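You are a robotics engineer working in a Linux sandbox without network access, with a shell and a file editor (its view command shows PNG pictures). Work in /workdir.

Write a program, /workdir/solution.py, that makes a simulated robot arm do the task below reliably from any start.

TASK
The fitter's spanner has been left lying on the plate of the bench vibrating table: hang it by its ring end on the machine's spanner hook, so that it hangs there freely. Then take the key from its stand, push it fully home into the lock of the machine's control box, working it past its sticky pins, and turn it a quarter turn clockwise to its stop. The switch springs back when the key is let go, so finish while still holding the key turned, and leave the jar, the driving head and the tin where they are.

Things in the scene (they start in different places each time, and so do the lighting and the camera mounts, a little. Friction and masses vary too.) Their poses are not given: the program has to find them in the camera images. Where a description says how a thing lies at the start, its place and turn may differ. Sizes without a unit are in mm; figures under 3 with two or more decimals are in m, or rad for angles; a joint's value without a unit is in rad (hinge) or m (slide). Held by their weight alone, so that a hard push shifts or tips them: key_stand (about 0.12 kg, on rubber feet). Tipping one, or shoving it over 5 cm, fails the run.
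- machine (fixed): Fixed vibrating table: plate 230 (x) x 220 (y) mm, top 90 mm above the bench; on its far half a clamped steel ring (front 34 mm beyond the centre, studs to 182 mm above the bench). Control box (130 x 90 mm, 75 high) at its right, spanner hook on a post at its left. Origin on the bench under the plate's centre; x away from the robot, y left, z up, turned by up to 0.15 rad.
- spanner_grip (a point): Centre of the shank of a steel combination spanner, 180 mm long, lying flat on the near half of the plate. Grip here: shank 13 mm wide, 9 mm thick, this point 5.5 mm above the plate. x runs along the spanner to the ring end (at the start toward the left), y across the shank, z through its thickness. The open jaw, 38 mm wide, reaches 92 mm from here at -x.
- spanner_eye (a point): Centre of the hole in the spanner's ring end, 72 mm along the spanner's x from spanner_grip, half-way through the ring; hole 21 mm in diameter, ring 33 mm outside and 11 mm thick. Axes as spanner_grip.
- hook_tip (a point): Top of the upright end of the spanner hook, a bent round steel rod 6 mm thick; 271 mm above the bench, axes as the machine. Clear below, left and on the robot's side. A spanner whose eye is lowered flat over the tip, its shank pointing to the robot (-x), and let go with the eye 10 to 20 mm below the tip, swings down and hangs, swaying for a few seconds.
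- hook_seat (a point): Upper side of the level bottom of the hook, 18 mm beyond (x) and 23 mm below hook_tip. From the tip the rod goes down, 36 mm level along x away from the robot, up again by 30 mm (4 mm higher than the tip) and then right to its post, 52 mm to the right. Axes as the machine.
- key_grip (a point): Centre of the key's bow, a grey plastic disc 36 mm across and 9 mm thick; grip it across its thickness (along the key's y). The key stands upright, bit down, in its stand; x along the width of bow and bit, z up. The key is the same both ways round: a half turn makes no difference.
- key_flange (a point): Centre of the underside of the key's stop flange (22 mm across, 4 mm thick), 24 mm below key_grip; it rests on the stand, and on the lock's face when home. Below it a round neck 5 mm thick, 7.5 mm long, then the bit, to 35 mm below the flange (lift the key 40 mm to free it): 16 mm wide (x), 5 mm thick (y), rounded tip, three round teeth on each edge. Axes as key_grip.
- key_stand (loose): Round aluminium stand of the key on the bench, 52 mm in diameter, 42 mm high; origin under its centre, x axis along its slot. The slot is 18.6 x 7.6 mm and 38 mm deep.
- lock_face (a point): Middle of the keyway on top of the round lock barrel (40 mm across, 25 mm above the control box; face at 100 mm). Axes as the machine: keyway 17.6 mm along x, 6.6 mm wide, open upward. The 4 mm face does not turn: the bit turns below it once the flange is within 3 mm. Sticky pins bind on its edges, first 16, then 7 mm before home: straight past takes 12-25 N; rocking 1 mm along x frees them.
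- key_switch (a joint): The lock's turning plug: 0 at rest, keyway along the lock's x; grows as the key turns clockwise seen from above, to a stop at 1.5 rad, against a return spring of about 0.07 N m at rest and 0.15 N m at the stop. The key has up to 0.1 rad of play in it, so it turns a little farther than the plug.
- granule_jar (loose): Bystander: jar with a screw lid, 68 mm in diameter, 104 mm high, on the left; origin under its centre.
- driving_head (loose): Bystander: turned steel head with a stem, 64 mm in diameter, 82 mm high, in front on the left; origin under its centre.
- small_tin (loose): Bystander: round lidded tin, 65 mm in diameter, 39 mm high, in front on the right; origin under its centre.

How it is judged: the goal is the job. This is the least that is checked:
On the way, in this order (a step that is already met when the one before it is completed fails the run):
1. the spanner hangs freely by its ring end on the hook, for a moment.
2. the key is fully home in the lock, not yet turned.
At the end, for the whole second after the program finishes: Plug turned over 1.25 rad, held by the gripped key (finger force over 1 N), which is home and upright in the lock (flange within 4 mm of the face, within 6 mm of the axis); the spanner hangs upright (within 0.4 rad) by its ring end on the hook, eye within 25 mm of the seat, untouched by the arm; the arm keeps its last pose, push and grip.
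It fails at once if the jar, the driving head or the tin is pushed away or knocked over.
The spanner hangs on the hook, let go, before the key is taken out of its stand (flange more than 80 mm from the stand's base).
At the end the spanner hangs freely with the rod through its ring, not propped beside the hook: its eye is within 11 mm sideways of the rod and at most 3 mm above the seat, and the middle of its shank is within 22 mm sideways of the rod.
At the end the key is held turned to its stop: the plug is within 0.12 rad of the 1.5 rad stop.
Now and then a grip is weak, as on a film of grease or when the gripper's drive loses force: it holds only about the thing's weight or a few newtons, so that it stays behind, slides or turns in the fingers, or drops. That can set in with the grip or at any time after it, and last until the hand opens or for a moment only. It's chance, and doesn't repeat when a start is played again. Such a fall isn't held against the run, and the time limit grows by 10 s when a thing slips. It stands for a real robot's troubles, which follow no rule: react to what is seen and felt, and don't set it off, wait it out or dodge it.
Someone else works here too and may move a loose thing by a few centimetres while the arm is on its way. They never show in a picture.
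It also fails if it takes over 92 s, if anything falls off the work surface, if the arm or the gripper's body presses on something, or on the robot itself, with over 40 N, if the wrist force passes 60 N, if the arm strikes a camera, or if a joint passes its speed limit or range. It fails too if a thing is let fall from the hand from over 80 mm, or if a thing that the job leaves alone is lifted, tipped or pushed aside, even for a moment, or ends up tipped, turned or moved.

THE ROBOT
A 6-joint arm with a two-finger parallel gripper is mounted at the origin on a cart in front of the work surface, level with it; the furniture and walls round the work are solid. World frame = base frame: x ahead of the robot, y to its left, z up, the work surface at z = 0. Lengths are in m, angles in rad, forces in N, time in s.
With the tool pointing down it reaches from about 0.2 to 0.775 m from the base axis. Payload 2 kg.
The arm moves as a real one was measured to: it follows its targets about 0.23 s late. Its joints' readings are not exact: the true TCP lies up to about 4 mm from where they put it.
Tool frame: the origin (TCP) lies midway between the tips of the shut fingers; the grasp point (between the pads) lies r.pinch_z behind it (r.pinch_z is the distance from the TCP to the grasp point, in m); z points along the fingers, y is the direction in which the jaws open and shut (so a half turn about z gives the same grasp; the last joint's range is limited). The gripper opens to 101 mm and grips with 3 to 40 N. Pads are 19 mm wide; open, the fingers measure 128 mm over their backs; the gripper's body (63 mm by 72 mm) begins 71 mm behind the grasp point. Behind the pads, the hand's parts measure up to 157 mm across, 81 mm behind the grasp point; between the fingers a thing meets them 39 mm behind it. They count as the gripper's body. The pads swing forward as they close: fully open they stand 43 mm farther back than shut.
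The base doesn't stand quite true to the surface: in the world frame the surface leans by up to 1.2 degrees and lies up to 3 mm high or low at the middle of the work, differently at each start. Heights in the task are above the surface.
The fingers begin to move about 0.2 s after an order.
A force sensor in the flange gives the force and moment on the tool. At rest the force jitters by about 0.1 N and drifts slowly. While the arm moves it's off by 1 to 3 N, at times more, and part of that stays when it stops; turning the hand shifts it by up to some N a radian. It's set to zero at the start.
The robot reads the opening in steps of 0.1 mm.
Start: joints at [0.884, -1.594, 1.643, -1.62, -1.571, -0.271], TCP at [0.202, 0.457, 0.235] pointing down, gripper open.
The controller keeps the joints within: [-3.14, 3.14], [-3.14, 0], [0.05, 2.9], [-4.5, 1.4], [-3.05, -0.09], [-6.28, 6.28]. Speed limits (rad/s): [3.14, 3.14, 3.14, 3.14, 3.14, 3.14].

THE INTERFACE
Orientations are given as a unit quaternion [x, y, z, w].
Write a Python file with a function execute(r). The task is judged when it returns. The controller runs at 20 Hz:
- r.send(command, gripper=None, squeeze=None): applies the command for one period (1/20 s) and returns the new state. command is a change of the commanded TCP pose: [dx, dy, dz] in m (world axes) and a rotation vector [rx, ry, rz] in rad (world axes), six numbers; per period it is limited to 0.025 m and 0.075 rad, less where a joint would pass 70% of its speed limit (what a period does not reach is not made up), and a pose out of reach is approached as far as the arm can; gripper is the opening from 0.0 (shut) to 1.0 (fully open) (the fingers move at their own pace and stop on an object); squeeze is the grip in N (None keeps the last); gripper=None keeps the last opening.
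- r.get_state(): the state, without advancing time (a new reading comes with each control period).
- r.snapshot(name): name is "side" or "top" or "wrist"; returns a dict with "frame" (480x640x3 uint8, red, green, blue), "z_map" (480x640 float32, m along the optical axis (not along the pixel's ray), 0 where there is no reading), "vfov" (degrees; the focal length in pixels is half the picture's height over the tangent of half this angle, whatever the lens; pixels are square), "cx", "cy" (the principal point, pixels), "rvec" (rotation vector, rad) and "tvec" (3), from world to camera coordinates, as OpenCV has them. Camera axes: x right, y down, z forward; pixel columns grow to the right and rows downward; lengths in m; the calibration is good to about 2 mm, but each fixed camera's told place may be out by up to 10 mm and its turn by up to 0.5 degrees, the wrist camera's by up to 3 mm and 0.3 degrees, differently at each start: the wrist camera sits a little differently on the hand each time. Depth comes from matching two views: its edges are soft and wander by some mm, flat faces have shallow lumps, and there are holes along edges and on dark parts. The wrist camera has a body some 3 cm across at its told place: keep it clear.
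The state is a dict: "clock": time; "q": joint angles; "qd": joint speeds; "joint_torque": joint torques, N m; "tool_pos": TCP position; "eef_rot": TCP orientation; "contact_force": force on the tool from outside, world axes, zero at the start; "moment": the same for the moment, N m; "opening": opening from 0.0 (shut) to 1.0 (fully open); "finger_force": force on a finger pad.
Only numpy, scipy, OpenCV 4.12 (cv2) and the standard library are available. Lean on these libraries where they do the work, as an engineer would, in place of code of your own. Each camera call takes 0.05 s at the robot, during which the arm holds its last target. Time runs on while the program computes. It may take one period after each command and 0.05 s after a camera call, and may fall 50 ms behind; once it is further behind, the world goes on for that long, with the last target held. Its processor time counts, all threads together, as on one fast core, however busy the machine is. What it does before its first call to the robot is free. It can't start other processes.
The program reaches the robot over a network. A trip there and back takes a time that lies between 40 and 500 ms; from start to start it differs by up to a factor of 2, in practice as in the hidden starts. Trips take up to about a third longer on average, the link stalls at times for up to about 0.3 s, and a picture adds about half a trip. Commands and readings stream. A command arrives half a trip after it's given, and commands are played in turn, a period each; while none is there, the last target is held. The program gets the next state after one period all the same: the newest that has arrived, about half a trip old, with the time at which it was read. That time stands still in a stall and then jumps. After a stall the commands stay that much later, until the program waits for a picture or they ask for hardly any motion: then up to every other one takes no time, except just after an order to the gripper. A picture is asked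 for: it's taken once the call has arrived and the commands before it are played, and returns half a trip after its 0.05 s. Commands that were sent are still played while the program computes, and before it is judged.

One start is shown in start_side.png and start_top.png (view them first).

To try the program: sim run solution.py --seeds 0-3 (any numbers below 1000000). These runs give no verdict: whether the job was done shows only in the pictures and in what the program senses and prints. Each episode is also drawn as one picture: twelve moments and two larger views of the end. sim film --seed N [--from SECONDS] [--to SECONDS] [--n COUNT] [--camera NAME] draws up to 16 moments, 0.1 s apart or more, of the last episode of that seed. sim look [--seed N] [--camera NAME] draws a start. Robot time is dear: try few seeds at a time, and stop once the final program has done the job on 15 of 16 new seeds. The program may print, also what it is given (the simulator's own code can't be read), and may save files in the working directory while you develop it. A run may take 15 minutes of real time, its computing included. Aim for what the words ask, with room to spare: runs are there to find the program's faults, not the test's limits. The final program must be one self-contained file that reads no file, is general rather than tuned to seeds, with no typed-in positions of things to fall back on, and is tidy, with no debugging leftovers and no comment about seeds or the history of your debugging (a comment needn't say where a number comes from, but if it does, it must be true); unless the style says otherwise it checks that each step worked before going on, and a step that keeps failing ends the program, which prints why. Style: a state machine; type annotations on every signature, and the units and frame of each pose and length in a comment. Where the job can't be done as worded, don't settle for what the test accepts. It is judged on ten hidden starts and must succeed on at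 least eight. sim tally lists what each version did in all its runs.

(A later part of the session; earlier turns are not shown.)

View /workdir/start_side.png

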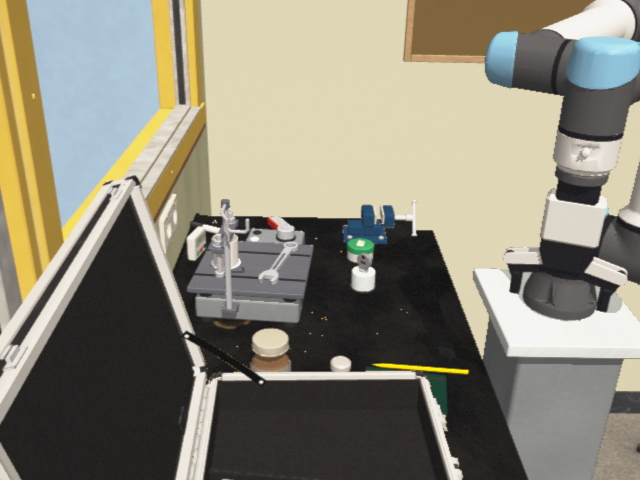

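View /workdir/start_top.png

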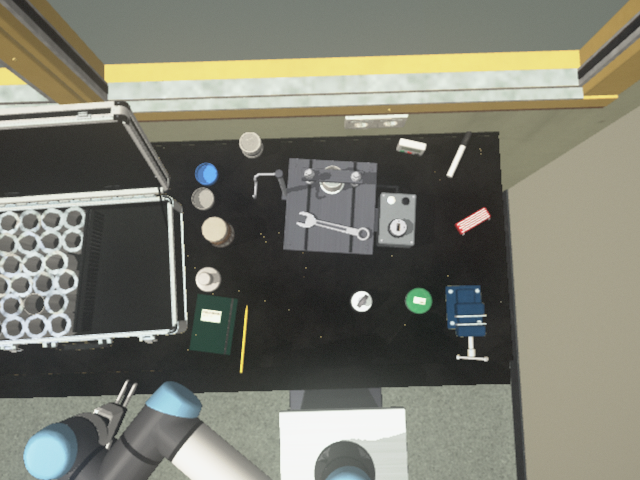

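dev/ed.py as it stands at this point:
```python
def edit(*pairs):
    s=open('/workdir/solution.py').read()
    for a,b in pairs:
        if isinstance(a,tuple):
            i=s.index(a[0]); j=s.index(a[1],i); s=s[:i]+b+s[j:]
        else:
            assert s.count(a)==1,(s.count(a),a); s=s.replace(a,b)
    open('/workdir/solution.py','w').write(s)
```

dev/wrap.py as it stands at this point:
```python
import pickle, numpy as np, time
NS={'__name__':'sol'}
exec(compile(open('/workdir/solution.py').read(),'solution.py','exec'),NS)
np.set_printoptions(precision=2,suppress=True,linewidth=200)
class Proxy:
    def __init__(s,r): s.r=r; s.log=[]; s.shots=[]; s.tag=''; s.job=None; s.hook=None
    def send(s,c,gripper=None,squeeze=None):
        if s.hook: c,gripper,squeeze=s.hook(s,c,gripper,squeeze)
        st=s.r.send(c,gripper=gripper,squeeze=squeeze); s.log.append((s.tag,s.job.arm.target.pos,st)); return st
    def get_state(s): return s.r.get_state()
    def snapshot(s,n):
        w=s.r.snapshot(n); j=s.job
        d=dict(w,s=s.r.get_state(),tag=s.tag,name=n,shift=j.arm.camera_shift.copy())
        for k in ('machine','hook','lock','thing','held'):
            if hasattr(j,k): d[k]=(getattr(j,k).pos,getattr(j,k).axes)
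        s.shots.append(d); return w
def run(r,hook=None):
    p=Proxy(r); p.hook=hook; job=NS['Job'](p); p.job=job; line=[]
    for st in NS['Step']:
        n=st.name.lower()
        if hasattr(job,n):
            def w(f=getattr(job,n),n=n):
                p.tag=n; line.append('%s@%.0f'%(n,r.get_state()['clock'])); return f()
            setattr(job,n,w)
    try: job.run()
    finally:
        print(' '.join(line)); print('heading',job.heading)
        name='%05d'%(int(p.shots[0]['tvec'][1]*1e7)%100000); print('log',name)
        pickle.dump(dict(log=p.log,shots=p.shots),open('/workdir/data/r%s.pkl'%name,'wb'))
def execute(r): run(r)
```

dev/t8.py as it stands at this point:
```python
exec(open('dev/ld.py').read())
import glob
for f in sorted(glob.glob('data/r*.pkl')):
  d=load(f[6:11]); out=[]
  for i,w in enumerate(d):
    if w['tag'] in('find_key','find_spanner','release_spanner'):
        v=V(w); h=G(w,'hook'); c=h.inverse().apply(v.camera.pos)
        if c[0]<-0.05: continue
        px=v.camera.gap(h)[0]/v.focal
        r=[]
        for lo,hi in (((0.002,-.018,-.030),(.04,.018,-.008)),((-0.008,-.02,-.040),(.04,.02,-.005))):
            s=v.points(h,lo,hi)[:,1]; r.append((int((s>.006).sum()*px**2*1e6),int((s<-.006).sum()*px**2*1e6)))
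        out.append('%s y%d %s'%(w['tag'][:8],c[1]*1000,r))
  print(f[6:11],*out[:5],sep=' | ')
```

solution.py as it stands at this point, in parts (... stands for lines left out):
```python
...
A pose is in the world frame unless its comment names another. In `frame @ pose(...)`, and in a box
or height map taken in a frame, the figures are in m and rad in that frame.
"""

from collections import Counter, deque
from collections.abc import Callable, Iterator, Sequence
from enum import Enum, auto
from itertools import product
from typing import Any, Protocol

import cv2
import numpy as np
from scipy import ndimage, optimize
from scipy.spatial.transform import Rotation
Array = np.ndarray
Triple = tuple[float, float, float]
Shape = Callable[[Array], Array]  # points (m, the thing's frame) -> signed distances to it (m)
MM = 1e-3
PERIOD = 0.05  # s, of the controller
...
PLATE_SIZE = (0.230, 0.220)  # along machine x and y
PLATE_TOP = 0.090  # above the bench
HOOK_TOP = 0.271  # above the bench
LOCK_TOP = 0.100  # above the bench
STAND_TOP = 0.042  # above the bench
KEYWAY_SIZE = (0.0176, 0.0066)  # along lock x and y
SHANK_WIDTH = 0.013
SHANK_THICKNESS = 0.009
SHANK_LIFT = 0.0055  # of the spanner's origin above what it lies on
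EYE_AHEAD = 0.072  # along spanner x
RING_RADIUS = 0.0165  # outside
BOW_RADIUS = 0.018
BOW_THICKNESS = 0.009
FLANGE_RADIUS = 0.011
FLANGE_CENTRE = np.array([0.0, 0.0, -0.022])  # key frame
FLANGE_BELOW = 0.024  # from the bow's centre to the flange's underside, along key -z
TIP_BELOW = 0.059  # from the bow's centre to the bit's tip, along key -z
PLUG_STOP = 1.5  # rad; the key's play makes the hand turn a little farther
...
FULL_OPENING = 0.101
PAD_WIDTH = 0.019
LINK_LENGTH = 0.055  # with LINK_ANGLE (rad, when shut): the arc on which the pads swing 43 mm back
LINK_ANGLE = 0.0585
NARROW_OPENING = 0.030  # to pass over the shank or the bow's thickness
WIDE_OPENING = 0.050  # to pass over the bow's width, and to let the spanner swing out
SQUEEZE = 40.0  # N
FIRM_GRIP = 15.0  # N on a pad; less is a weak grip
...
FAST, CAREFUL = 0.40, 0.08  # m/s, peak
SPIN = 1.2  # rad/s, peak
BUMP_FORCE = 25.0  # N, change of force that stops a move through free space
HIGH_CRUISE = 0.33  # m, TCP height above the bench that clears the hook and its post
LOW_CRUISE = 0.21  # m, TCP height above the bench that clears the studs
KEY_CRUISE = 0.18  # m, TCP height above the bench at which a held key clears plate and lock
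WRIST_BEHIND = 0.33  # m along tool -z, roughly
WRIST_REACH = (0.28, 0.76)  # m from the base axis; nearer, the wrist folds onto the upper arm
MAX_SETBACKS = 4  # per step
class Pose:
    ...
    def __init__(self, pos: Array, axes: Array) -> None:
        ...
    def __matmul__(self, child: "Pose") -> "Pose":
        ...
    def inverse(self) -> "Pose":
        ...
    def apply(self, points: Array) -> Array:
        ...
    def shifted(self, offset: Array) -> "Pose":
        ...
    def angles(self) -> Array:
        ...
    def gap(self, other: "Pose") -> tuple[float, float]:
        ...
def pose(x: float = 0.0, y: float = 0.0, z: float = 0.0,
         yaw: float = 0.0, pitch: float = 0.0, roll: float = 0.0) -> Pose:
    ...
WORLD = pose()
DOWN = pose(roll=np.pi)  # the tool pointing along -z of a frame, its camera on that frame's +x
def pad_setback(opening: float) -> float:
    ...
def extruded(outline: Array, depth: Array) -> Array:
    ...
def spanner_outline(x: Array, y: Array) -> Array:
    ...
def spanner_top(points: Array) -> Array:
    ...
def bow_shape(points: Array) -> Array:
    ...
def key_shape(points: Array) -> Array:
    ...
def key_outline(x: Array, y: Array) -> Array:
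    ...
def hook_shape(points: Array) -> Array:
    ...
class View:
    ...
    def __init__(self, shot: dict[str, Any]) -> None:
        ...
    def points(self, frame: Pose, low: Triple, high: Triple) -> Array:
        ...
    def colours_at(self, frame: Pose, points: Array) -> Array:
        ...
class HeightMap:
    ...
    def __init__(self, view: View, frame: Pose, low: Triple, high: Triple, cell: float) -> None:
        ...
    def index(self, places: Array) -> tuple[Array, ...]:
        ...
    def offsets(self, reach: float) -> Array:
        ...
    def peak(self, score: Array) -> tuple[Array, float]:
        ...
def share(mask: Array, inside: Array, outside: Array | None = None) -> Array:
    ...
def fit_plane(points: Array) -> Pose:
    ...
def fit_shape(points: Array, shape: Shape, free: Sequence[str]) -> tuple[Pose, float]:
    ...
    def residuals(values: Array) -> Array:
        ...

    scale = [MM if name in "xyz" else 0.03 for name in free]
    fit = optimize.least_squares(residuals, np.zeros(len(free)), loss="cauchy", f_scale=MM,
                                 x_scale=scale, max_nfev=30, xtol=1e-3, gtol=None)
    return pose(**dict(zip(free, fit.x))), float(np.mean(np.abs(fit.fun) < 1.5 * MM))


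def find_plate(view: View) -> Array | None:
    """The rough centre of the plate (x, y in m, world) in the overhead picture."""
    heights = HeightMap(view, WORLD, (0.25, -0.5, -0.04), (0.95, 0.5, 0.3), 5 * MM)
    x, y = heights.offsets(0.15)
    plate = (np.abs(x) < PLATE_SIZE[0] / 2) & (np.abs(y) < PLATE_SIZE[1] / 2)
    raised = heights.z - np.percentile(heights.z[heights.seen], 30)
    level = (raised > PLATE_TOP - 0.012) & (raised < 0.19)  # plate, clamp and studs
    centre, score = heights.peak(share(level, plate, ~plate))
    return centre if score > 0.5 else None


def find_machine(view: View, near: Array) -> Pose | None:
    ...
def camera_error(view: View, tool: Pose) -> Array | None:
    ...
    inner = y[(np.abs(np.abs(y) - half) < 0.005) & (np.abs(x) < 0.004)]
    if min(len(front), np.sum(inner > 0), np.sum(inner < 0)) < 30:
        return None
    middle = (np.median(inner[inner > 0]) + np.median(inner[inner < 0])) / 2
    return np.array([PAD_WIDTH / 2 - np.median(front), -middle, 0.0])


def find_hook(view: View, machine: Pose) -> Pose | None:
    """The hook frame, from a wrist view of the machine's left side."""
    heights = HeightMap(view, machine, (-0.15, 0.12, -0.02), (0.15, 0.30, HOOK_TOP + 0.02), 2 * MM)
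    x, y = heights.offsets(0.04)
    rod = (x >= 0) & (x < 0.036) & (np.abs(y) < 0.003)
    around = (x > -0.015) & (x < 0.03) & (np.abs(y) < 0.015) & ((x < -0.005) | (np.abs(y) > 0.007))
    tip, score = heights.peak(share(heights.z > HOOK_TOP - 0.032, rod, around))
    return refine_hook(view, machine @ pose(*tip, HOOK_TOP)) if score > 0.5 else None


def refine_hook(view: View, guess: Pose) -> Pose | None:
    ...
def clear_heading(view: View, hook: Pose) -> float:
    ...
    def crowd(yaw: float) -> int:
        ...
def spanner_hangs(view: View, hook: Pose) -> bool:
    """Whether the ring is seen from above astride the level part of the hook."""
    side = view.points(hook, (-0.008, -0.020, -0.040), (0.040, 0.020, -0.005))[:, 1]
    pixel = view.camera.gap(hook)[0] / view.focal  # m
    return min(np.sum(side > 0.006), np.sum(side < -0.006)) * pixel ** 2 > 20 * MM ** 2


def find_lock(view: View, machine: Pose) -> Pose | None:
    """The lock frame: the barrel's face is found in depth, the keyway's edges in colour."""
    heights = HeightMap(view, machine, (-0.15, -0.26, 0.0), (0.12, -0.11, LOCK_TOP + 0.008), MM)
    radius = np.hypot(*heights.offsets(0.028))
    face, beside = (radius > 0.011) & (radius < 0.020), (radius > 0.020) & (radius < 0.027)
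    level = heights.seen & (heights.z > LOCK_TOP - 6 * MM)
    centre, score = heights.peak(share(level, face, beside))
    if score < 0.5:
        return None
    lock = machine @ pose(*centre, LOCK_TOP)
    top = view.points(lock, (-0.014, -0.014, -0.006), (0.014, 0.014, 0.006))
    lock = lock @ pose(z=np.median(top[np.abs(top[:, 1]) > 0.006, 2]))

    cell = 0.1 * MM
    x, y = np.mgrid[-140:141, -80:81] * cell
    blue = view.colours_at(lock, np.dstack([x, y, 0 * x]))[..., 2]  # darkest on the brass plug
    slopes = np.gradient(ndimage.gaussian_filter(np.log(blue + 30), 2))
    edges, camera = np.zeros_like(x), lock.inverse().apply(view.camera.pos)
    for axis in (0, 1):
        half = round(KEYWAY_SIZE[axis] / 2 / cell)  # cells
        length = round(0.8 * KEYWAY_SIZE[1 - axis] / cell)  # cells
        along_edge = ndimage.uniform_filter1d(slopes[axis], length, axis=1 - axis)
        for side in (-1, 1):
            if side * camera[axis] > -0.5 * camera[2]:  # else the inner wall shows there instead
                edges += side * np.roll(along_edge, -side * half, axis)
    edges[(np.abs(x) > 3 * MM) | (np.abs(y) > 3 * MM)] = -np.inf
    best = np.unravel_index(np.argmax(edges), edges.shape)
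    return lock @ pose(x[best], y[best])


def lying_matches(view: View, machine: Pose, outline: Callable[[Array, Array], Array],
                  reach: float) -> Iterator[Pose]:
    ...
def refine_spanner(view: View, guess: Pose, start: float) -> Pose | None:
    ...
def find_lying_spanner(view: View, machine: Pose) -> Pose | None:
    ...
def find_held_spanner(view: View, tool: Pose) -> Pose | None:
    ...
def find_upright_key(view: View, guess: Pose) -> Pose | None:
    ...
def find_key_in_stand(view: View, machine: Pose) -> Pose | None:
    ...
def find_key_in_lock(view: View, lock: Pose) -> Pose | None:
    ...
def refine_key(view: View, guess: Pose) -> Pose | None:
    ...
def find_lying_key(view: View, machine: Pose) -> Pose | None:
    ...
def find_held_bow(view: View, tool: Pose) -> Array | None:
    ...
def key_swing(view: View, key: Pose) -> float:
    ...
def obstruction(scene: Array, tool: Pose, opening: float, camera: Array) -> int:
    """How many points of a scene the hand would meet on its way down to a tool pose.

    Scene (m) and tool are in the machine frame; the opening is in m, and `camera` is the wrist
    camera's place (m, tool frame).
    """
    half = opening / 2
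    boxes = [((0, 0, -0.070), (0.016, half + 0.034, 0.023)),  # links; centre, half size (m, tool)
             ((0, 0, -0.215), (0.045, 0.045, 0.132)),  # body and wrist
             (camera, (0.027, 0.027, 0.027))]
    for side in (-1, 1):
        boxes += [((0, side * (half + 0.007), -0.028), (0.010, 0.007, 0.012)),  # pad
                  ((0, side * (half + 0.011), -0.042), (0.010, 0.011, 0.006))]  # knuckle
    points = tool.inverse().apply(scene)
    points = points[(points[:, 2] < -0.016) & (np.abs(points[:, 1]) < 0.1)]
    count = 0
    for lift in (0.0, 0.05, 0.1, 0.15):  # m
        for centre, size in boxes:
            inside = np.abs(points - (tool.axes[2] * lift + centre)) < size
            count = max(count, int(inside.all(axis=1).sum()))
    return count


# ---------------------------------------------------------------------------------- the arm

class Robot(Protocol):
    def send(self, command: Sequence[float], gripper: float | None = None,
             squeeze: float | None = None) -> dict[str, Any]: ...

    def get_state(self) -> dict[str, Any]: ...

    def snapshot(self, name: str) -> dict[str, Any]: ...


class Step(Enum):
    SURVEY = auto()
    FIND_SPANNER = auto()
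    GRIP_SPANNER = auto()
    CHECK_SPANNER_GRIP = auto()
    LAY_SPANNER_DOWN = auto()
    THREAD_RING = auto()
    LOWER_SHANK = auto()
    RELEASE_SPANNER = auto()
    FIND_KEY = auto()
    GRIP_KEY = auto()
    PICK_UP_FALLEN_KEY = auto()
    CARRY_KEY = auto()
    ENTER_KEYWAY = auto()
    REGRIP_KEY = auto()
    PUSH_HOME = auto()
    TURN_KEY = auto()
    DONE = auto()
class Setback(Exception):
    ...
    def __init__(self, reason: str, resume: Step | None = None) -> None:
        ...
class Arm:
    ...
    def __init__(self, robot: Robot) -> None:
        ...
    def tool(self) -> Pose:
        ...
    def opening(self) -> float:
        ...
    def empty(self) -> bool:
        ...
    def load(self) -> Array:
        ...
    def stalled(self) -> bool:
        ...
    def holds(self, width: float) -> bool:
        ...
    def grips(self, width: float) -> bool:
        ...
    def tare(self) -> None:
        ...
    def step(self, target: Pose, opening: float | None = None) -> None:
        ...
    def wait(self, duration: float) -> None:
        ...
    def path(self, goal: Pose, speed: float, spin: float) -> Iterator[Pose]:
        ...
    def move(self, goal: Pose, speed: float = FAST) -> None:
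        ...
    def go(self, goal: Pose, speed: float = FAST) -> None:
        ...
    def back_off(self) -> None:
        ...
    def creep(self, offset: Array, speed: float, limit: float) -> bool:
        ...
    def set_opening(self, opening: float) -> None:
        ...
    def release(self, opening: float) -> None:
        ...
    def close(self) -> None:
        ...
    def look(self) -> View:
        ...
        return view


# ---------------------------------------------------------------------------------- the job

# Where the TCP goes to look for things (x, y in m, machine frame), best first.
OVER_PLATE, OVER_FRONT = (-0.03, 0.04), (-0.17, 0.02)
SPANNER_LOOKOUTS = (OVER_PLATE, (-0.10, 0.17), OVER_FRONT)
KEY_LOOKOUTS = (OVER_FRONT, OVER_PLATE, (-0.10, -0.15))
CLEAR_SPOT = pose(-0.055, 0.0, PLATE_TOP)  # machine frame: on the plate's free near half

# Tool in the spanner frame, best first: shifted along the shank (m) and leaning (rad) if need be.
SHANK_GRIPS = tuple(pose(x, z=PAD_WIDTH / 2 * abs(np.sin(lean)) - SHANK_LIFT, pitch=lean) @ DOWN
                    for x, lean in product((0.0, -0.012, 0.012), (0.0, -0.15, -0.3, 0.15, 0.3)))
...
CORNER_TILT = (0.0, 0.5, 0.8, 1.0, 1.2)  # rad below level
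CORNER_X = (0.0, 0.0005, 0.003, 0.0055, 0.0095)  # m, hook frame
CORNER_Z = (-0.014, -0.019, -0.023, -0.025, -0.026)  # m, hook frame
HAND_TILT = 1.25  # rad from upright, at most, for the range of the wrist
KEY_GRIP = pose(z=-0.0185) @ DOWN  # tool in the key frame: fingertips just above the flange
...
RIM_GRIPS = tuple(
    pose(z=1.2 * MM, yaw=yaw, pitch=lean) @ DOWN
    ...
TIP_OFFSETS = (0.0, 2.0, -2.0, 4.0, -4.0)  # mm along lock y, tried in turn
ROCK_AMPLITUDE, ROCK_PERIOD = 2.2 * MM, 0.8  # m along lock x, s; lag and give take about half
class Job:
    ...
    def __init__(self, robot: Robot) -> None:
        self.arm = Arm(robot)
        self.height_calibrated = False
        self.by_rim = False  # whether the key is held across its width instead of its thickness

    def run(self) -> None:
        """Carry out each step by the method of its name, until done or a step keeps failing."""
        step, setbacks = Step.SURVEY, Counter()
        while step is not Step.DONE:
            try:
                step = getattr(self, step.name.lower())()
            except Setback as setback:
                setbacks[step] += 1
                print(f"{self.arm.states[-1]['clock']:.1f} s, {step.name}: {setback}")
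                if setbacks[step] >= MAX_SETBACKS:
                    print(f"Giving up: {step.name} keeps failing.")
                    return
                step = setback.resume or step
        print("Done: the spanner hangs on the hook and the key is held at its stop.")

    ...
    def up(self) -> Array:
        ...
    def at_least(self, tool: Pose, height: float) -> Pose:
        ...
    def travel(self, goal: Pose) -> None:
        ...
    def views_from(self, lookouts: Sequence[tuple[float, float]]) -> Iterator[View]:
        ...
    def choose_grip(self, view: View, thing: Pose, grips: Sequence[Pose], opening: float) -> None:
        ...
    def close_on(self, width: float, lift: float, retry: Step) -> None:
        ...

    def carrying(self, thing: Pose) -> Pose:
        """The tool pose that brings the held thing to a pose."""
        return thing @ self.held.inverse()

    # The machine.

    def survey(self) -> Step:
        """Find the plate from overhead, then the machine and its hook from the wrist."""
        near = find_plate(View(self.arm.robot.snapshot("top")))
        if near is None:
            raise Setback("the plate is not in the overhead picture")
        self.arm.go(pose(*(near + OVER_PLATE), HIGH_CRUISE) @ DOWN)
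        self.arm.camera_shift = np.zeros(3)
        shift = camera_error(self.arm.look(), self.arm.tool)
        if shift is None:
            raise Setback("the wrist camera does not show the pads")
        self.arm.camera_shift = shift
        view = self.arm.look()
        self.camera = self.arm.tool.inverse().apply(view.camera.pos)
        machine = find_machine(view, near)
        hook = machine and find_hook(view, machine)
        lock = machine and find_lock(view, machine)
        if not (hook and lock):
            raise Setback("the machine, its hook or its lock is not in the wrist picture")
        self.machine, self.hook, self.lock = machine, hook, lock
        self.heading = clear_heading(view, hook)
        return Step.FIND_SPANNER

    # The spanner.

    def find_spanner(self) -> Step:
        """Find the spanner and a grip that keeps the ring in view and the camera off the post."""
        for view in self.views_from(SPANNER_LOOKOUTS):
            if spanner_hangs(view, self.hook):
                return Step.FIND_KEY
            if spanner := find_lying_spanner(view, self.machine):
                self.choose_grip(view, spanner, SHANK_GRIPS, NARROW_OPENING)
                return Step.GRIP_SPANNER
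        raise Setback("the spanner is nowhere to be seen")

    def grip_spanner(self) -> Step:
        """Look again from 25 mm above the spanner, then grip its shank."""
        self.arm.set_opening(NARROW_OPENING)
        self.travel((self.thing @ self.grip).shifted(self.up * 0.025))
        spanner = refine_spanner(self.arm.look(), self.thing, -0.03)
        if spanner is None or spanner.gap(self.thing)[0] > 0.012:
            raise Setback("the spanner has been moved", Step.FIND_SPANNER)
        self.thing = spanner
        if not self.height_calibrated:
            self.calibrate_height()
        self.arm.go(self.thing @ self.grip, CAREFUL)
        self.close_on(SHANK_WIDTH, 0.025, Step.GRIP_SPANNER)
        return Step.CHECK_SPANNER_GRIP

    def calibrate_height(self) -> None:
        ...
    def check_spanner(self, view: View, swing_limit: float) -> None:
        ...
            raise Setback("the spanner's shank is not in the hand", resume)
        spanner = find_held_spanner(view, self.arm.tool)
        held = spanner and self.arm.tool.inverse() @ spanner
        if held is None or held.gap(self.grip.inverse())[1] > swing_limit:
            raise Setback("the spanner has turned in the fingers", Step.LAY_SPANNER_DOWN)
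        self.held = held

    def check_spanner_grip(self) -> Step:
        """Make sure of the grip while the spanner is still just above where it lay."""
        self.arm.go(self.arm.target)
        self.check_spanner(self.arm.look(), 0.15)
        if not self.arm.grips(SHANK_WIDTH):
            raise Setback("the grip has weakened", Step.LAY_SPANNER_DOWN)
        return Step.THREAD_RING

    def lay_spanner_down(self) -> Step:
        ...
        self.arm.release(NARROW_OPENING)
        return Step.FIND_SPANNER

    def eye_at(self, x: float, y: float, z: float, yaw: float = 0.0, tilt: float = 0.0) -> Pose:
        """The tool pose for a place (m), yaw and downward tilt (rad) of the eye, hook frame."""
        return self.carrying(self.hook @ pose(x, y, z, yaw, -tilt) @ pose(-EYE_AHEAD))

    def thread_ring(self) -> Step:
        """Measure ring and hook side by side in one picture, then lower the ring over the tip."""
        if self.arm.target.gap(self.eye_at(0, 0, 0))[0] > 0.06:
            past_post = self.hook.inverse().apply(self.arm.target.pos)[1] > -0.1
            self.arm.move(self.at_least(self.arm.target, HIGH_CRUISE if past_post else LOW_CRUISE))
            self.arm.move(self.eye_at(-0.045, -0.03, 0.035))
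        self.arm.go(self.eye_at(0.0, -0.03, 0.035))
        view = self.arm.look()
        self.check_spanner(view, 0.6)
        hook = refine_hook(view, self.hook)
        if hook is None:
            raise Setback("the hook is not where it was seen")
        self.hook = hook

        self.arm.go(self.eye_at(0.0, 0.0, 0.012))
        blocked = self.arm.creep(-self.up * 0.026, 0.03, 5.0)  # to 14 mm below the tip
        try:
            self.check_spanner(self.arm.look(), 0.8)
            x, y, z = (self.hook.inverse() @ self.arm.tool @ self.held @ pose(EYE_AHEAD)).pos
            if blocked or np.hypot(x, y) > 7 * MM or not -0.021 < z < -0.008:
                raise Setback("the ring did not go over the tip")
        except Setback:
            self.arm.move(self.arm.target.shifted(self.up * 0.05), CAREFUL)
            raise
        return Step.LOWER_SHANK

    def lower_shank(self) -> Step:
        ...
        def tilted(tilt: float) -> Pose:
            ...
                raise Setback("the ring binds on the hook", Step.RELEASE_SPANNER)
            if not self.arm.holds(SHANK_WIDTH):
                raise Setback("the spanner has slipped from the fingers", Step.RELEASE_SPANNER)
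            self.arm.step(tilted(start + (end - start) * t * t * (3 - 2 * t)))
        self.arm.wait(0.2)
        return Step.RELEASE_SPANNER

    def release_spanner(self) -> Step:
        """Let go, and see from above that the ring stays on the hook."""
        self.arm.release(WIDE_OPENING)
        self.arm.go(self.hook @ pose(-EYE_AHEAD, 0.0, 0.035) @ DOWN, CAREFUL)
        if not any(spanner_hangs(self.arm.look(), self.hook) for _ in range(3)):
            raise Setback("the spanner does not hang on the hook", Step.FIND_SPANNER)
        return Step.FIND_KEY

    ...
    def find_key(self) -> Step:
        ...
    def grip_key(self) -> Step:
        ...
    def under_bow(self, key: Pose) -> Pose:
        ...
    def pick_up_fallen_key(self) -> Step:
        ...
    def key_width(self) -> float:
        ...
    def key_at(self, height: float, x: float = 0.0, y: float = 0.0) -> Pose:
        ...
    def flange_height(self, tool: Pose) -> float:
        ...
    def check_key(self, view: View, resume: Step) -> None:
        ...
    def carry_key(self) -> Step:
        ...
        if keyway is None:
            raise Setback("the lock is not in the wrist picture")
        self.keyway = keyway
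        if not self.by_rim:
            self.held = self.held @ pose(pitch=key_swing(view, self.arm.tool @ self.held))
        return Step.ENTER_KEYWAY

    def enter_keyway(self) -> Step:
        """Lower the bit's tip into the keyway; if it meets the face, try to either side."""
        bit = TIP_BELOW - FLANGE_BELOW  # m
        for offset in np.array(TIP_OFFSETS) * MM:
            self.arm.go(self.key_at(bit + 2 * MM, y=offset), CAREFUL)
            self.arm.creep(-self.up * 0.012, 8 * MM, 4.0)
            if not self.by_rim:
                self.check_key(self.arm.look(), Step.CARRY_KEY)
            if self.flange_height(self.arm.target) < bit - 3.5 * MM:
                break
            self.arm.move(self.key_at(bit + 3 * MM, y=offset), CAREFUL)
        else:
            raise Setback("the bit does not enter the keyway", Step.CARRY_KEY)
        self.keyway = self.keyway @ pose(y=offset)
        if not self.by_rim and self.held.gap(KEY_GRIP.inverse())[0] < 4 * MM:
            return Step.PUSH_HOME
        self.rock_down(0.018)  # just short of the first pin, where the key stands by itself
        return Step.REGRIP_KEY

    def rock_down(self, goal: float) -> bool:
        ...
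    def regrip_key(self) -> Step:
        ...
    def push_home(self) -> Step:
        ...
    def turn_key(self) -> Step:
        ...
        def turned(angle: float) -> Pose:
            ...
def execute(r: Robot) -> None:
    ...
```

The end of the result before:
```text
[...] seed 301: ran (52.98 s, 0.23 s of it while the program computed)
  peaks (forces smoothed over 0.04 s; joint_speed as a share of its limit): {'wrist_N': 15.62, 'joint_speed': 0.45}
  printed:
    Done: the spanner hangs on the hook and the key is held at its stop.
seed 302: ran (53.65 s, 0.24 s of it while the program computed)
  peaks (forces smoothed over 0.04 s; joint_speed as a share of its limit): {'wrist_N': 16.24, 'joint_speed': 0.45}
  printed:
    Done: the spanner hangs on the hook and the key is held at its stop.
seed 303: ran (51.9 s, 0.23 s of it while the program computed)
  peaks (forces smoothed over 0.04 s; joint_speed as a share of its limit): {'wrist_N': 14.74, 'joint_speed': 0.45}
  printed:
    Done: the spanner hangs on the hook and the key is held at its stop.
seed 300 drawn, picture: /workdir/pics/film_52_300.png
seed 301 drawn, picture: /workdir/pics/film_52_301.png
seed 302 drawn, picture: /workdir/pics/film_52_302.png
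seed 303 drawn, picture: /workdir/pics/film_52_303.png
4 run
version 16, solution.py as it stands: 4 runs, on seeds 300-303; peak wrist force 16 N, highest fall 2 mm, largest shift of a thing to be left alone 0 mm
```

```bash
cd /workdir && sim run solution.py --seeds 304-309 | grep -v drawn; sim tally | tail -1
```

```text
seed 304: ran (53.47 s, 0.24 s of it while the program computed)
  peaks (forces smoothed over 0.04 s; joint_speed as a share of its limit): {'wrist_N': 16.72, 'joint_speed': 0.43}
  printed:
    Done: the spanner hangs on the hook and the key is held at its stop.
seed 305: ran (52.8 s, 0.24 s of it while the program computed)
  peaks (forces smoothed over 0.04 s; joint_speed as a share of its limit): {'wrist_N': 13.69, 'joint_speed': 0.45}
  printed:
    Done: the spanner hangs on the hook and the key is held at its stop.
seed 306: ran (53.28 s, 0.24 s of it while the program computed)
  peaks (forces smoothed over 0.04 s; joint_speed as a share of its limit): {'wrist_N': 19.44, 'joint_speed': 0.46}
  printed:
    Done: the spanner hangs on the hook and the key is held at its stop.
seed 307: ran (63.92 s, 0.46 s of it while the program computed)
  peaks (forces smoothed over 0.04 s; joint_speed as a share of its limit): {'wrist_N': 15.24, 'joint_speed': 0.46}
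  printed:
    13.2 s, CHECK_SPANNER_GRIP: the spanner's shank is not in the hand
    Done: the spanner hangs on the hook and the key is held at its stop.
seed 308: ran (51.08 s, 0.24 s of it while the program computed)
  peaks (forces smoothed over 0.04 s; joint_speed as a share of its limit): {'wrist_N': 14.13, 'joint_speed': 0.45}
  printed:
    Done: the spanner hangs on the hook and the key is held at its stop.
seed 309: ran (6.01 s)
  peaks (forces smoothed over 0.04 s; joint_speed as a share of its limit): {'wrist_N': 0.64, 'joint_speed': 0.25}
  printed:
    3.8 s, SURVEY: the machine, its hook or its lock is not in the wrist picture
    3.8 s, SURVEY: the plate is not in the overhead picture
    3.8 s, SURVEY: the plate is not in the overhead picture
    3.8 s, SURVEY: the plate is not in the overhead picture
    Giving up: SURVEY keeps failing.
6 run
version 16, solution.py as it stands: 10 runs, on seeds 300-309; peak wrist force 19 N, highest fall 5 mm, largest shift of a thing to be left alone 0 mm
```

```bash
cd /workdir && sed -i "s/print('heading',job.heading)/print('heading',getattr(job,'heading',None))/" dev/wrap.py && sim run dev/wrap.py --seeds 309 | tee /tmp/o.txt; ID=$(grep -o 'log [0-9]*' /tmp/o.txt | cut -d' ' -f2); python3 - $ID <<'E'
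exec(open('dev/ld.py').read()); verbose()
sh=load(sys.argv[1]); near=find_plate(View(sh[0])); print(near)
w=sh[2]; v=V(w); print(w['shift']); m=find_machine(v,near); P('m',m)
if m: P('hook',find_hook(v,m)); P('lock',find_lock(v,m))
d=cv2.applyColorMap(np.uint8(np.clip(w['z_map']/0.6,0,1)*255),cv2.COLORMAP_JET)
cv2.imwrite('m.png',np.hstack([sh[0]['frame'][...,::-1],w['frame'][...,::-1],d]))
E
```

View /workdir/m.png

```text
seed 309: ran (6.01 s)
  peaks (forces smoothed over 0.04 s; joint_speed as a share of its limit): {'wrist_N': 0.64, 'joint_speed': 0.25}
  printed:
    3.8 s, SURVEY: the machine, its hook or its lock is not in the wrist picture
    3.8 s, SURVEY: the plate is not in the overhead picture
    3.8 s, SURVEY: the plate is not in the overhead picture
    3.8 s, SURVEY: the plate is not in the overhead picture
    Giving up: SURVEY keeps failing.
    survey@0 survey@4 survey@4 survey@4
    heading None
    log 68469
seed 309 drawn, picture: /workdir/pics/film_59_309.png
1 run
[ 0.66 -0.03]
[-0.  0.  0.]
m (array([640.03, -24.43,  -4.81]), array([3.33, 0.26, 1.59]))
   fit hook_shape 271 [ 3.39 -0.37  0.  ] [0. 0. 0.] q 0.77
hook (array([616.65, 140.17, 268.9 ]), array([3.33, 0.26, 1.59]))
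lock None
```

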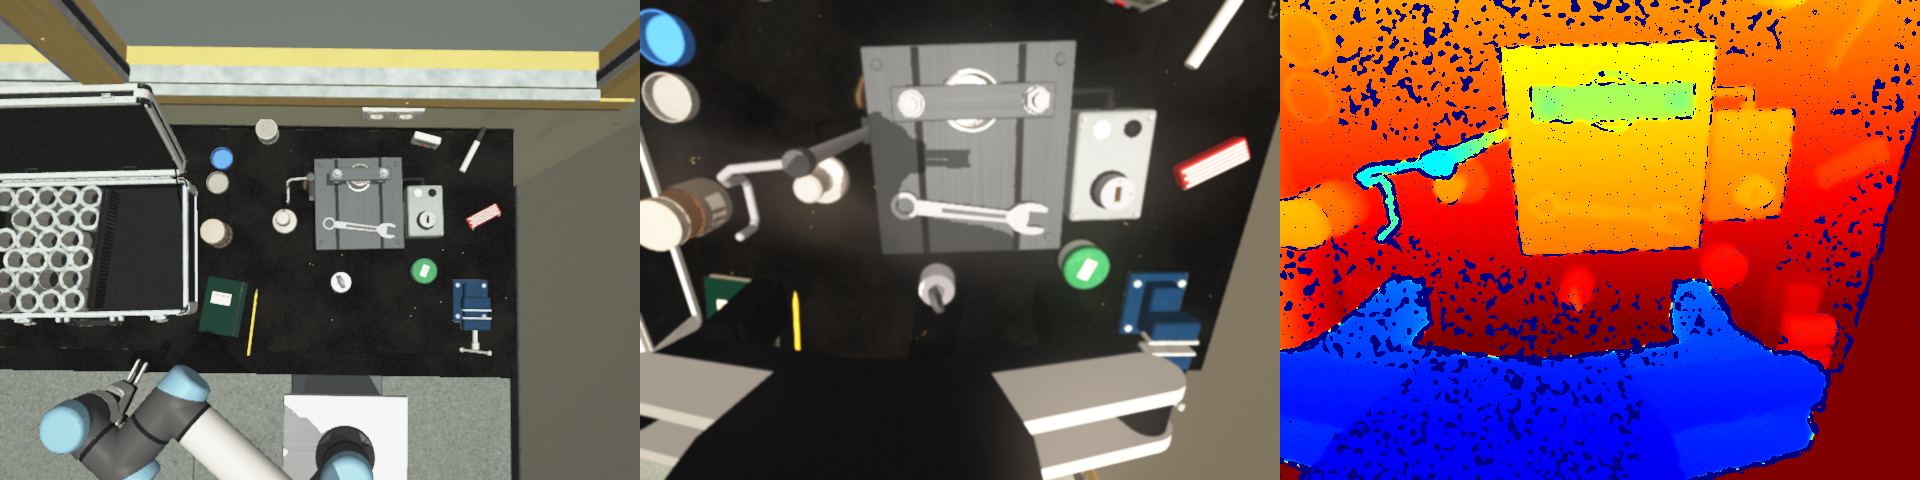

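```bash
cd /workdir && cat > dev/lk.py <<'E'
import glob; exec(open('dev/ld.py').read()); out=[]
for f in sorted(glob.glob('data/r*.pkl')):
    sh=load(f[6:11]); w=sh[2]; v=V(w); m=find_machine(v,find_plate(View(sh[0])))
    H=HeightMap(v,m,(-0.15,-0.26,0.0),(0.12,-0.11,LOCK_TOP+0.008),MM)
    radius=np.hypot(*H.offsets(0.028)); face,beside=(radius>0.011)&(radius<0.020),(radius>0.020)&(radius<0.027)
    c,s=H.peak(share(H.seen&(H.z>LOCK_TOP-6*MM),face,beside))
    c2,s2=H.peak(share(H.z>LOCK_TOP-12*MM,face,beside))
    top=v.points(m@pose(*c,LOCK_TOP),(-.014,-.014,-.012),(.014,.014,.012))
    hh=HeightMap(v,m,(-0.15,0.12,-0.02),(0.15,0.30,HOOK_TOP+0.02),2*MM); x,y=hh.offsets(0.04)
    rod=(x>=0)&(x<0.036)&(np.abs(y)<0.003); around=(x>-0.015)&(x<0.03)&(np.abs(y)<0.015)&((x<-0.005)|(np.abs(y)>0.007))
    t,sh_=hh.peak(share(hh.z>HOOK_TOP-0.032,rod,around))
    print(f[6:11],c*1e3,'%.2f'%s,c2*1e3,'%.2f'%s2,'z %.1f'%(np.median(top[:,2])*1e3),'hook %.2f'%sh_,t*1e3)
    i,j=H.index(c); im=cv2.applyColorMap(np.uint8(np.clip((H.z-0.07)/0.04,0,1)*255),cv2.COLORMAP_JET); im[~H.seen]=0
    im=cv2.resize(im[i-35:i+35,j-35:j+35],(280,280),interpolation=0); cv2.putText(im,f[6:11],(3,15),0,.5,(255,255,255),1); out.append(im)
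while len(out)%5: out.append(out[0]*0)
cv2.imwrite('m.png',np.vstack([np.hstack(out[i:i+5]) for i in range(0,len(out),5)]))
E
python3 dev/lk.py
```

View /workdir/m.png

```text
01134 [ -46. -167.] 0.63 [ -46. -167.] 0.71 z -0.7 hook 0.80 [-20. 168.]
01994 [ -45. -169.] 0.55 [ -46. -170.] 0.70 z -0.8 hook 0.90 [-20. 168.]
17952 [ -46. -168.] 0.53 [ -48. -171.] 0.75 z -0.8 hook 0.87 [-22. 166.]
25296 [ -43. -169.] 0.62 [ -45. -171.] 0.72 z -1.0 hook 0.85 [-22. 168.]
29528 [ -44. -167.] 0.60 [ -45. -171.] 0.71 z -0.6 hook 0.89 [-20. 166.]
32493 [ -45. -167.] 0.62 [ -47. -171.] 0.70 z -0.5 hook 0.79 [-20. 168.]
44804 [ -46. -165.] 0.57 [ -47. -165.] 0.72 z -1.0 hook 0.84 [-18. 168.]
55414 [ -44. -167.] 0.59 [ -46. -171.] 0.70 z -0.5 hook 0.80 [-20. 168.]
66737 [ -45. -168.] 0.54 [ -47. -172.] 0.73 z -0.8 hook 0.90 [-20. 168.]
66931 [ -46. -169.] 0.57 [ -49. -172.] 0.72 z -0.9 hook 0.81 [-20. 168.]
68469 [ -45. -166.] 0.50 [ -45. -168.] 0.77 z -1.3 hook 0.81 [-22. 170.]
70397 [ -46. -166.] 0.60 [ -48. -171.] 0.67 z -1.0 hook 0.82 [-16. 168.]
75106 [ -45. -166.] 0.58 [ -47. -169.] 0.79 z -1.1 hook 0.86 [-18. 168.]
77366 [ -45. -168.] 0.53 [ -47. -172.] 0.74 z -0.6 hook 0.85 [-22. 166.]
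85237 [ -45. -167.] 0.61 [ -47. -173.] 0.67 z -0.6 hook 0.92 [-20. 168.]
93051 [ -47. -167.] 0.58 [ -48. -168.] 0.70 z -0.6 hook 0.93 [-22. 168.]
93254 [ -46. -168.] 0.56 [ -49. -172.] 0.68 z -0.1 hook 0.88 [-20. 168.]
95607 [ -49. -168.] 0.54 [ -51. -172.] 0.73 z -0.6 hook 0.78 [-18. 166.]
96385 [ -44. -169.] 0.57 [ -45. -170.] 0.79 z -0.7 hook 0.77 [-22. 166.]
```

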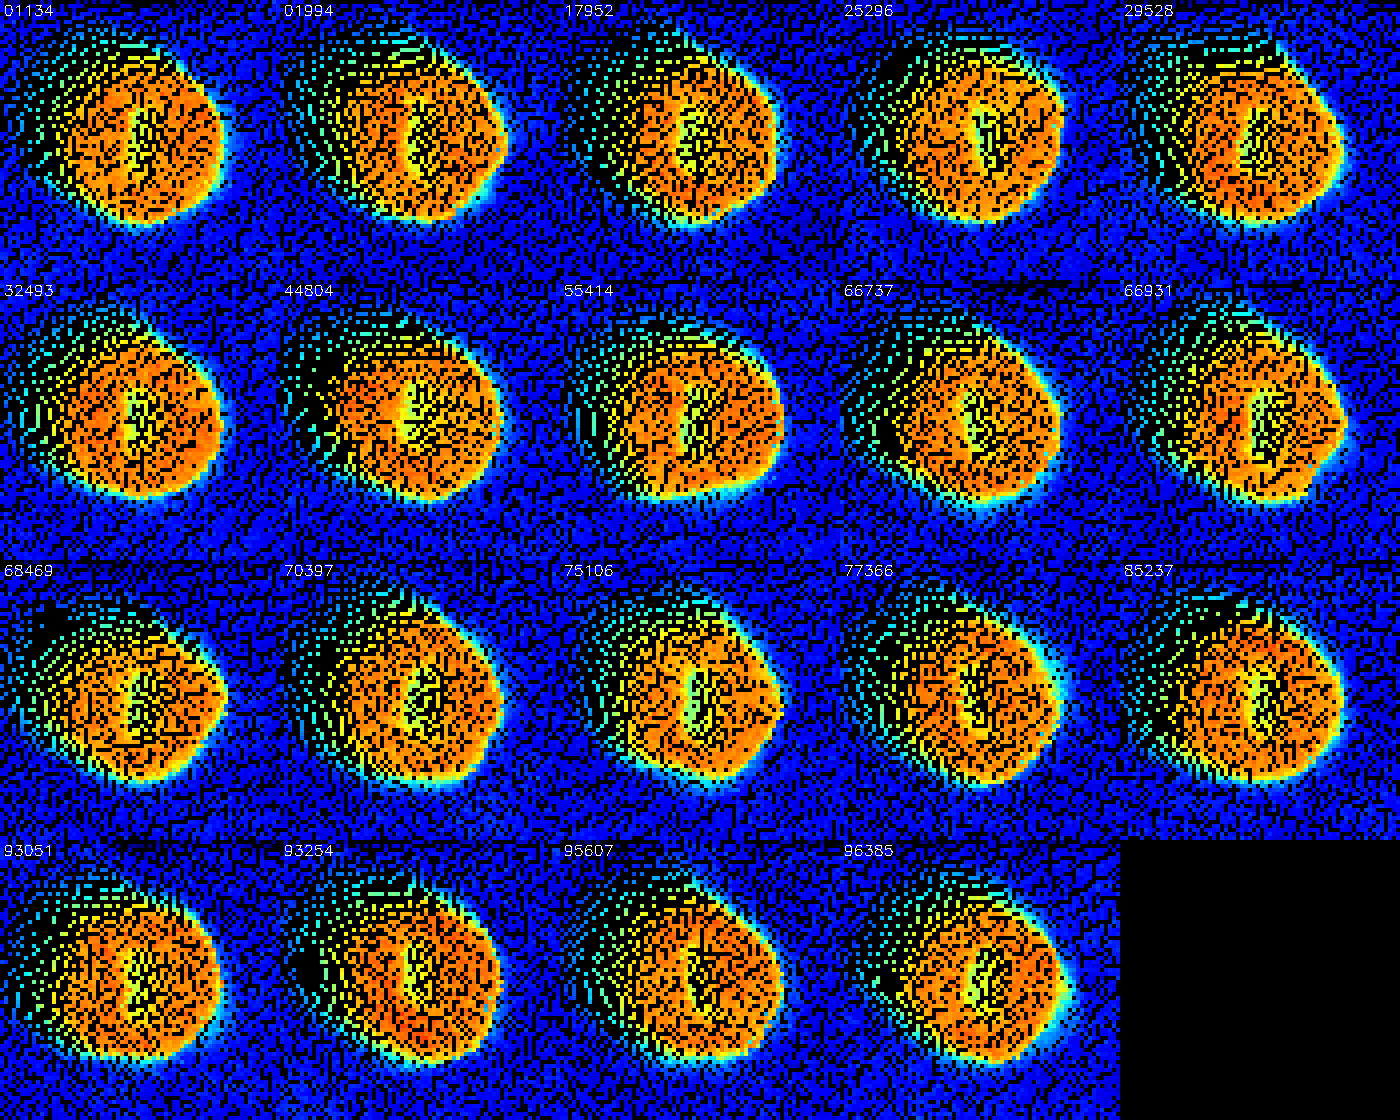

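```bash
cd /workdir && cp solution.py dev/v16.py && python3 - <<'E'
import sys; sys.path.insert(0,'dev')
from ed import edit
edit(
("    level = heights.seen & (heights.z > LOCK_TOP - 6 * MM)\n","    level = ndimage.binary_closing(heights.seen & (heights.z > LOCK_TOP - 6 * MM), iterations=2)\n"),
("    SURVEY = auto()\n","    FIND_PLATE = auto()\n    SURVEY = auto()\n"),
("step, setbacks = Step.SURVEY, Counter()","step, setbacks = Step.FIND_PLATE, Counter()"),
("SPANNER_LOOKOUTS = (OVER_PLATE","MACHINE_LOOKOUTS = (OVER_PLATE, (-0.05, 0.07), (-0.05, 0.01), (-0.01, 0.05))\nSPANNER_LOOKOUTS = (OVER_PLATE"),
("    machine: Pose\n    hook: Pose\n","    plate: Array  # x, y in m, world: its rough centre\n    machine: Pose\n    hook: Pose\n"),
("        self.height_calibrated = False\n","        self.machine_lookouts = cycle(MACHINE_LOOKOUTS)\n        self.height_calibrated = False\n"),
("from itertools import product","from itertools import cycle, product"),
(("    def survey(self)","        self.arm.camera_shift = np.zeros(3)\n        shift"),
'''    def find_plate(self) -> Step:
        """Find the plate from overhead, before the arm hides it."""
        plate = plate_centre(View(self.arm.robot.snapshot("top")))
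        if plate is None:
            raise Setback("the plate is not in the overhead picture")
        self.plate = plate
        return Step.SURVEY

    def survey(self) -> Step:
        """Find the machine, its hook and its lock from the wrist, each try from another place."""
        self.arm.go(pose(*(self.plate + next(self.machine_lookouts)), HIGH_CRUISE) @ DOWN)
'''),
("find_machine(view, near)\n","find_machine(view, self.plate)\n"),
("def find_plate(view: View)","def plate_centre(view: View)"),
)
E
cat > dev/audit.py <<'E'
import glob,collections,importlib.util; exec(open('dev/ld.py').read())
sp=importlib.util.spec_from_file_location('old','dev/v16.py'); O=importlib.util.module_from_spec(sp); sp.loader.exec_module(O)
R=collections.defaultdict(list); tag=['']; first=set()
pk=S.HeightMap.peak
def peak(s,sc):
    r=pk(s,sc); k=tag[0]+' peak '+sys._getframe(1).f_code.co_name
    if k not in first: R[k].append(r[1]); first.add(k)
    return r
S.HeightMap.peak=peak; fs=S.fit_shape
def f2(p,s,f):
    o,q=fs(p,s,f); k=tag[0]+' fit '+s.__name__; R[k].append(q); R[k+' n'].append(len(p)); return o,q
S.fit_shape=f2
mar=cv2.minAreaRect
def m2(p):
    r=mar(p); R['plate size err mm'].append(np.abs(np.array(sorted(r[1]))-sorted(PLATE_SIZE)).max()*1e3); return r
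cv2.minAreaRect=m2
for f in sorted(glob.glob('data/r*.pkl')):
    sh=load(f[6:11]); first.clear(); tag[0]='survey'
    near=plate_centre(View(sh[0])); v=V(sh[2]); m=find_machine(v,near); find_hook(v,m); l=find_lock(v,m)
    R['survey lock x'].append((m.inverse()@l).pos[0]*1e3);R['survey lock y'].append((m.inverse()@l).pos[1]*1e3)
    R['near err'].append(np.linalg.norm(near-m.pos[:2])*1e3)
    half=FULL_OPENING/2; x,y,_=View(sh[1]).points(tool(sh[1]),(-0.015,-half-0.015,-0.070),(0.016,half+0.015,-0.052)).T
    inner=y[(np.abs(np.abs(y)-half)<0.005)&(np.abs(x)<0.004)]
    R['pad pts'].append(min(np.sum((np.abs(np.abs(y)-half-0.006)<0.003)&(x>0.004)),np.sum(inner>0),np.sum(inner<0)))
    seen=collections.Counter()
    for w in sh[3:]:
        t=w['tag']; seen[t]+=1; tag[0]=t+str(seen[t])
        if t in('survey','find_plate') or seen[t]>(2 if t=='thread_ring' else 1): continue
        v=V(w); m=G(w,'machine'); h=G(w,'hook')
        if t=='find_spanner': find_lying_spanner(v,m)
        if t=='grip_spanner': refine_spanner(v,G(w,'thing'),-0.03)
        if t in('check_spanner_grip','thread_ring'): find_held_spanner(v,tool(w))
        if tag[0]=='thread_ring1': refine_hook(v,h)
        if t in('release_spanner','find_spanner'):
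            side=v.points(h,(-0.008,-0.020,-0.040),(0.040,0.020,-0.005))[:,1]; px=v.camera.gap(h)[0]/v.focal
            R[t+' ring mm2'].append(min(np.sum(side>0.006),np.sum(side<-0.006))*px**2*1e6)
        if t=='find_key': find_key_in_stand(v,m)
        if t=='grip_key': find_upright_key(v,G(w,'thing'))
        if t in('carry_key','enter_keyway','push_home'): find_held_bow(v,tool(w))
        if t=='carry_key':
            a,b=find_lock(v,m),O.find_lock(v,m); R['lock new-old mm'].append(a.gap(b)[0]*1e3)
for k,a in R.items():
    a=np.sort(a); print('%-42s n=%2d'%(k,len(a)),a[:3],'med %.2f max %.2f'%(np.median(a),a[-1]))
E
python3 dev/audit.py
```

```text
survey peak plate_centre                   n=19 [0.83 0.84 0.84] med 0.87 max 0.91
plate size err mm                          n=19 [2.14 2.34 2.35] med 3.72 max 4.51
survey peak find_hook                      n=19 [0.77 0.78 0.79] med 0.85 max 0.93
survey fit hook_shape                      n=19 [0.68 0.69 0.74] med 0.77 max 0.85
survey fit hook_shape n                    n=19 [201 251 257] med 334.00 max 405.00
survey peak find_lock                      n=19 [0.78 0.85 0.86] med 0.88 max 0.93
survey lock x                              n=19 [-48.1 -46.4 -46.2] med -45.10 max -43.30
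survey lock y                              n=19 [-170.2 -169.9 -169.9] med -168.80 max -167.30
near err                                   n=19 [1.39 3.34 3.36] med 10.83 max 20.73
pad pts                                    n=19 [114 139 146] med 198.00 max 298.00
find_spanner1 peak lying_matches           n=18 [0.85 0.86 0.88] med 0.90 max 0.94
find_spanner1 fit spanner_top              n=18 [0.77 0.79 0.81] med 0.82 max 0.86
find_spanner1 fit spanner_top n            n=18 [1467 1471 1494] med 1551.50 max 1682.00
find_spanner ring mm2                      n=18 [0. 0. 0.] med 0.00 max 0.00
grip_spanner1 fit spanner_top              n=18 [0.81 0.81 0.82] med 0.82 max 0.84
grip_spanner1 fit spanner_top n            n=18 [5900 5943 5963] med 6197.00 max 6468.00
check_spanner_grip1 fit spanner_top        n=15 [0.86 0.87 0.87] med 0.88 max 0.90
check_spanner_grip1 fit spanner_top n      n=15 [4599 4634 4646] med 4810.00 max 4942.00
thread_ring1 fit spanner_top               n=15 [0.92 0.92 0.92] med 0.93 max 0.95
thread_ring1 fit spanner_top n             n=15 [3935 3962 3987] med 4105.00 max 4245.00
thread_ring1 fit hook_shape                n=18 [0.72 0.74 0.76] med 0.80 max 0.89
thread_ring1 fit hook_shape n              n=18 [326 345 359] med 398.50 max 500.00
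thread_ring2 fit spanner_top               n=18 [0.9  0.91 0.91] med 0.92 max 0.94
thread_ring2 fit spanner_top n             n=18 [3578 3678 4087] med 4183.00 max 4356.00
release_spanner ring mm2                   n=18 [41.08 45.05 54.14] med 75.09 max 120.95
find_key1 peak find_key_in_stand           n=18 [0.59 0.6  0.61] med 0.77 max 0.85
find_key1 fit bow_shape                    n=18 [0.71 0.72 0.75] med 0.83 max 0.91
find_key1 fit bow_shape n                  n=18 [124 132 143] med 161.50 max 254.00
grip_key1 fit bow_shape                    n=18 [0.94 0.94 0.94] med 0.96 max 0.99
grip_key1 fit bow_shape n                  n=18 [617 637 642] med 707.50 max 965.00
carry_key1 fit bow_shape                   n=18 [0.56 0.57 0.62] med 0.99 max 1.00
carry_key1 fit bow_shape n                 n=18 [409 421 426] med 791.50 max 826.00
carry_key1 peak find_lock                  n=18 [0.92 0.92 0.92] med 0.94 max 0.95
lock new-old mm                            n=18 [0. 0. 0.] med 0.00 max 0.01
push_home1 fit bow_shape                   n=16 [0.98 0.98 0.98] med 0.99 max 0.99
push_home1 fit bow_shape n                 n=16 [787 789 791] med 802.00 max 850.00
enter_keyway1 fit bow_shape                n=12 [0.65 0.98 0.98] med 0.99 max 0.99
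enter_keyway1 fit bow_shape n              n=12 [562 783 789] med 799.50 max 831.00
```

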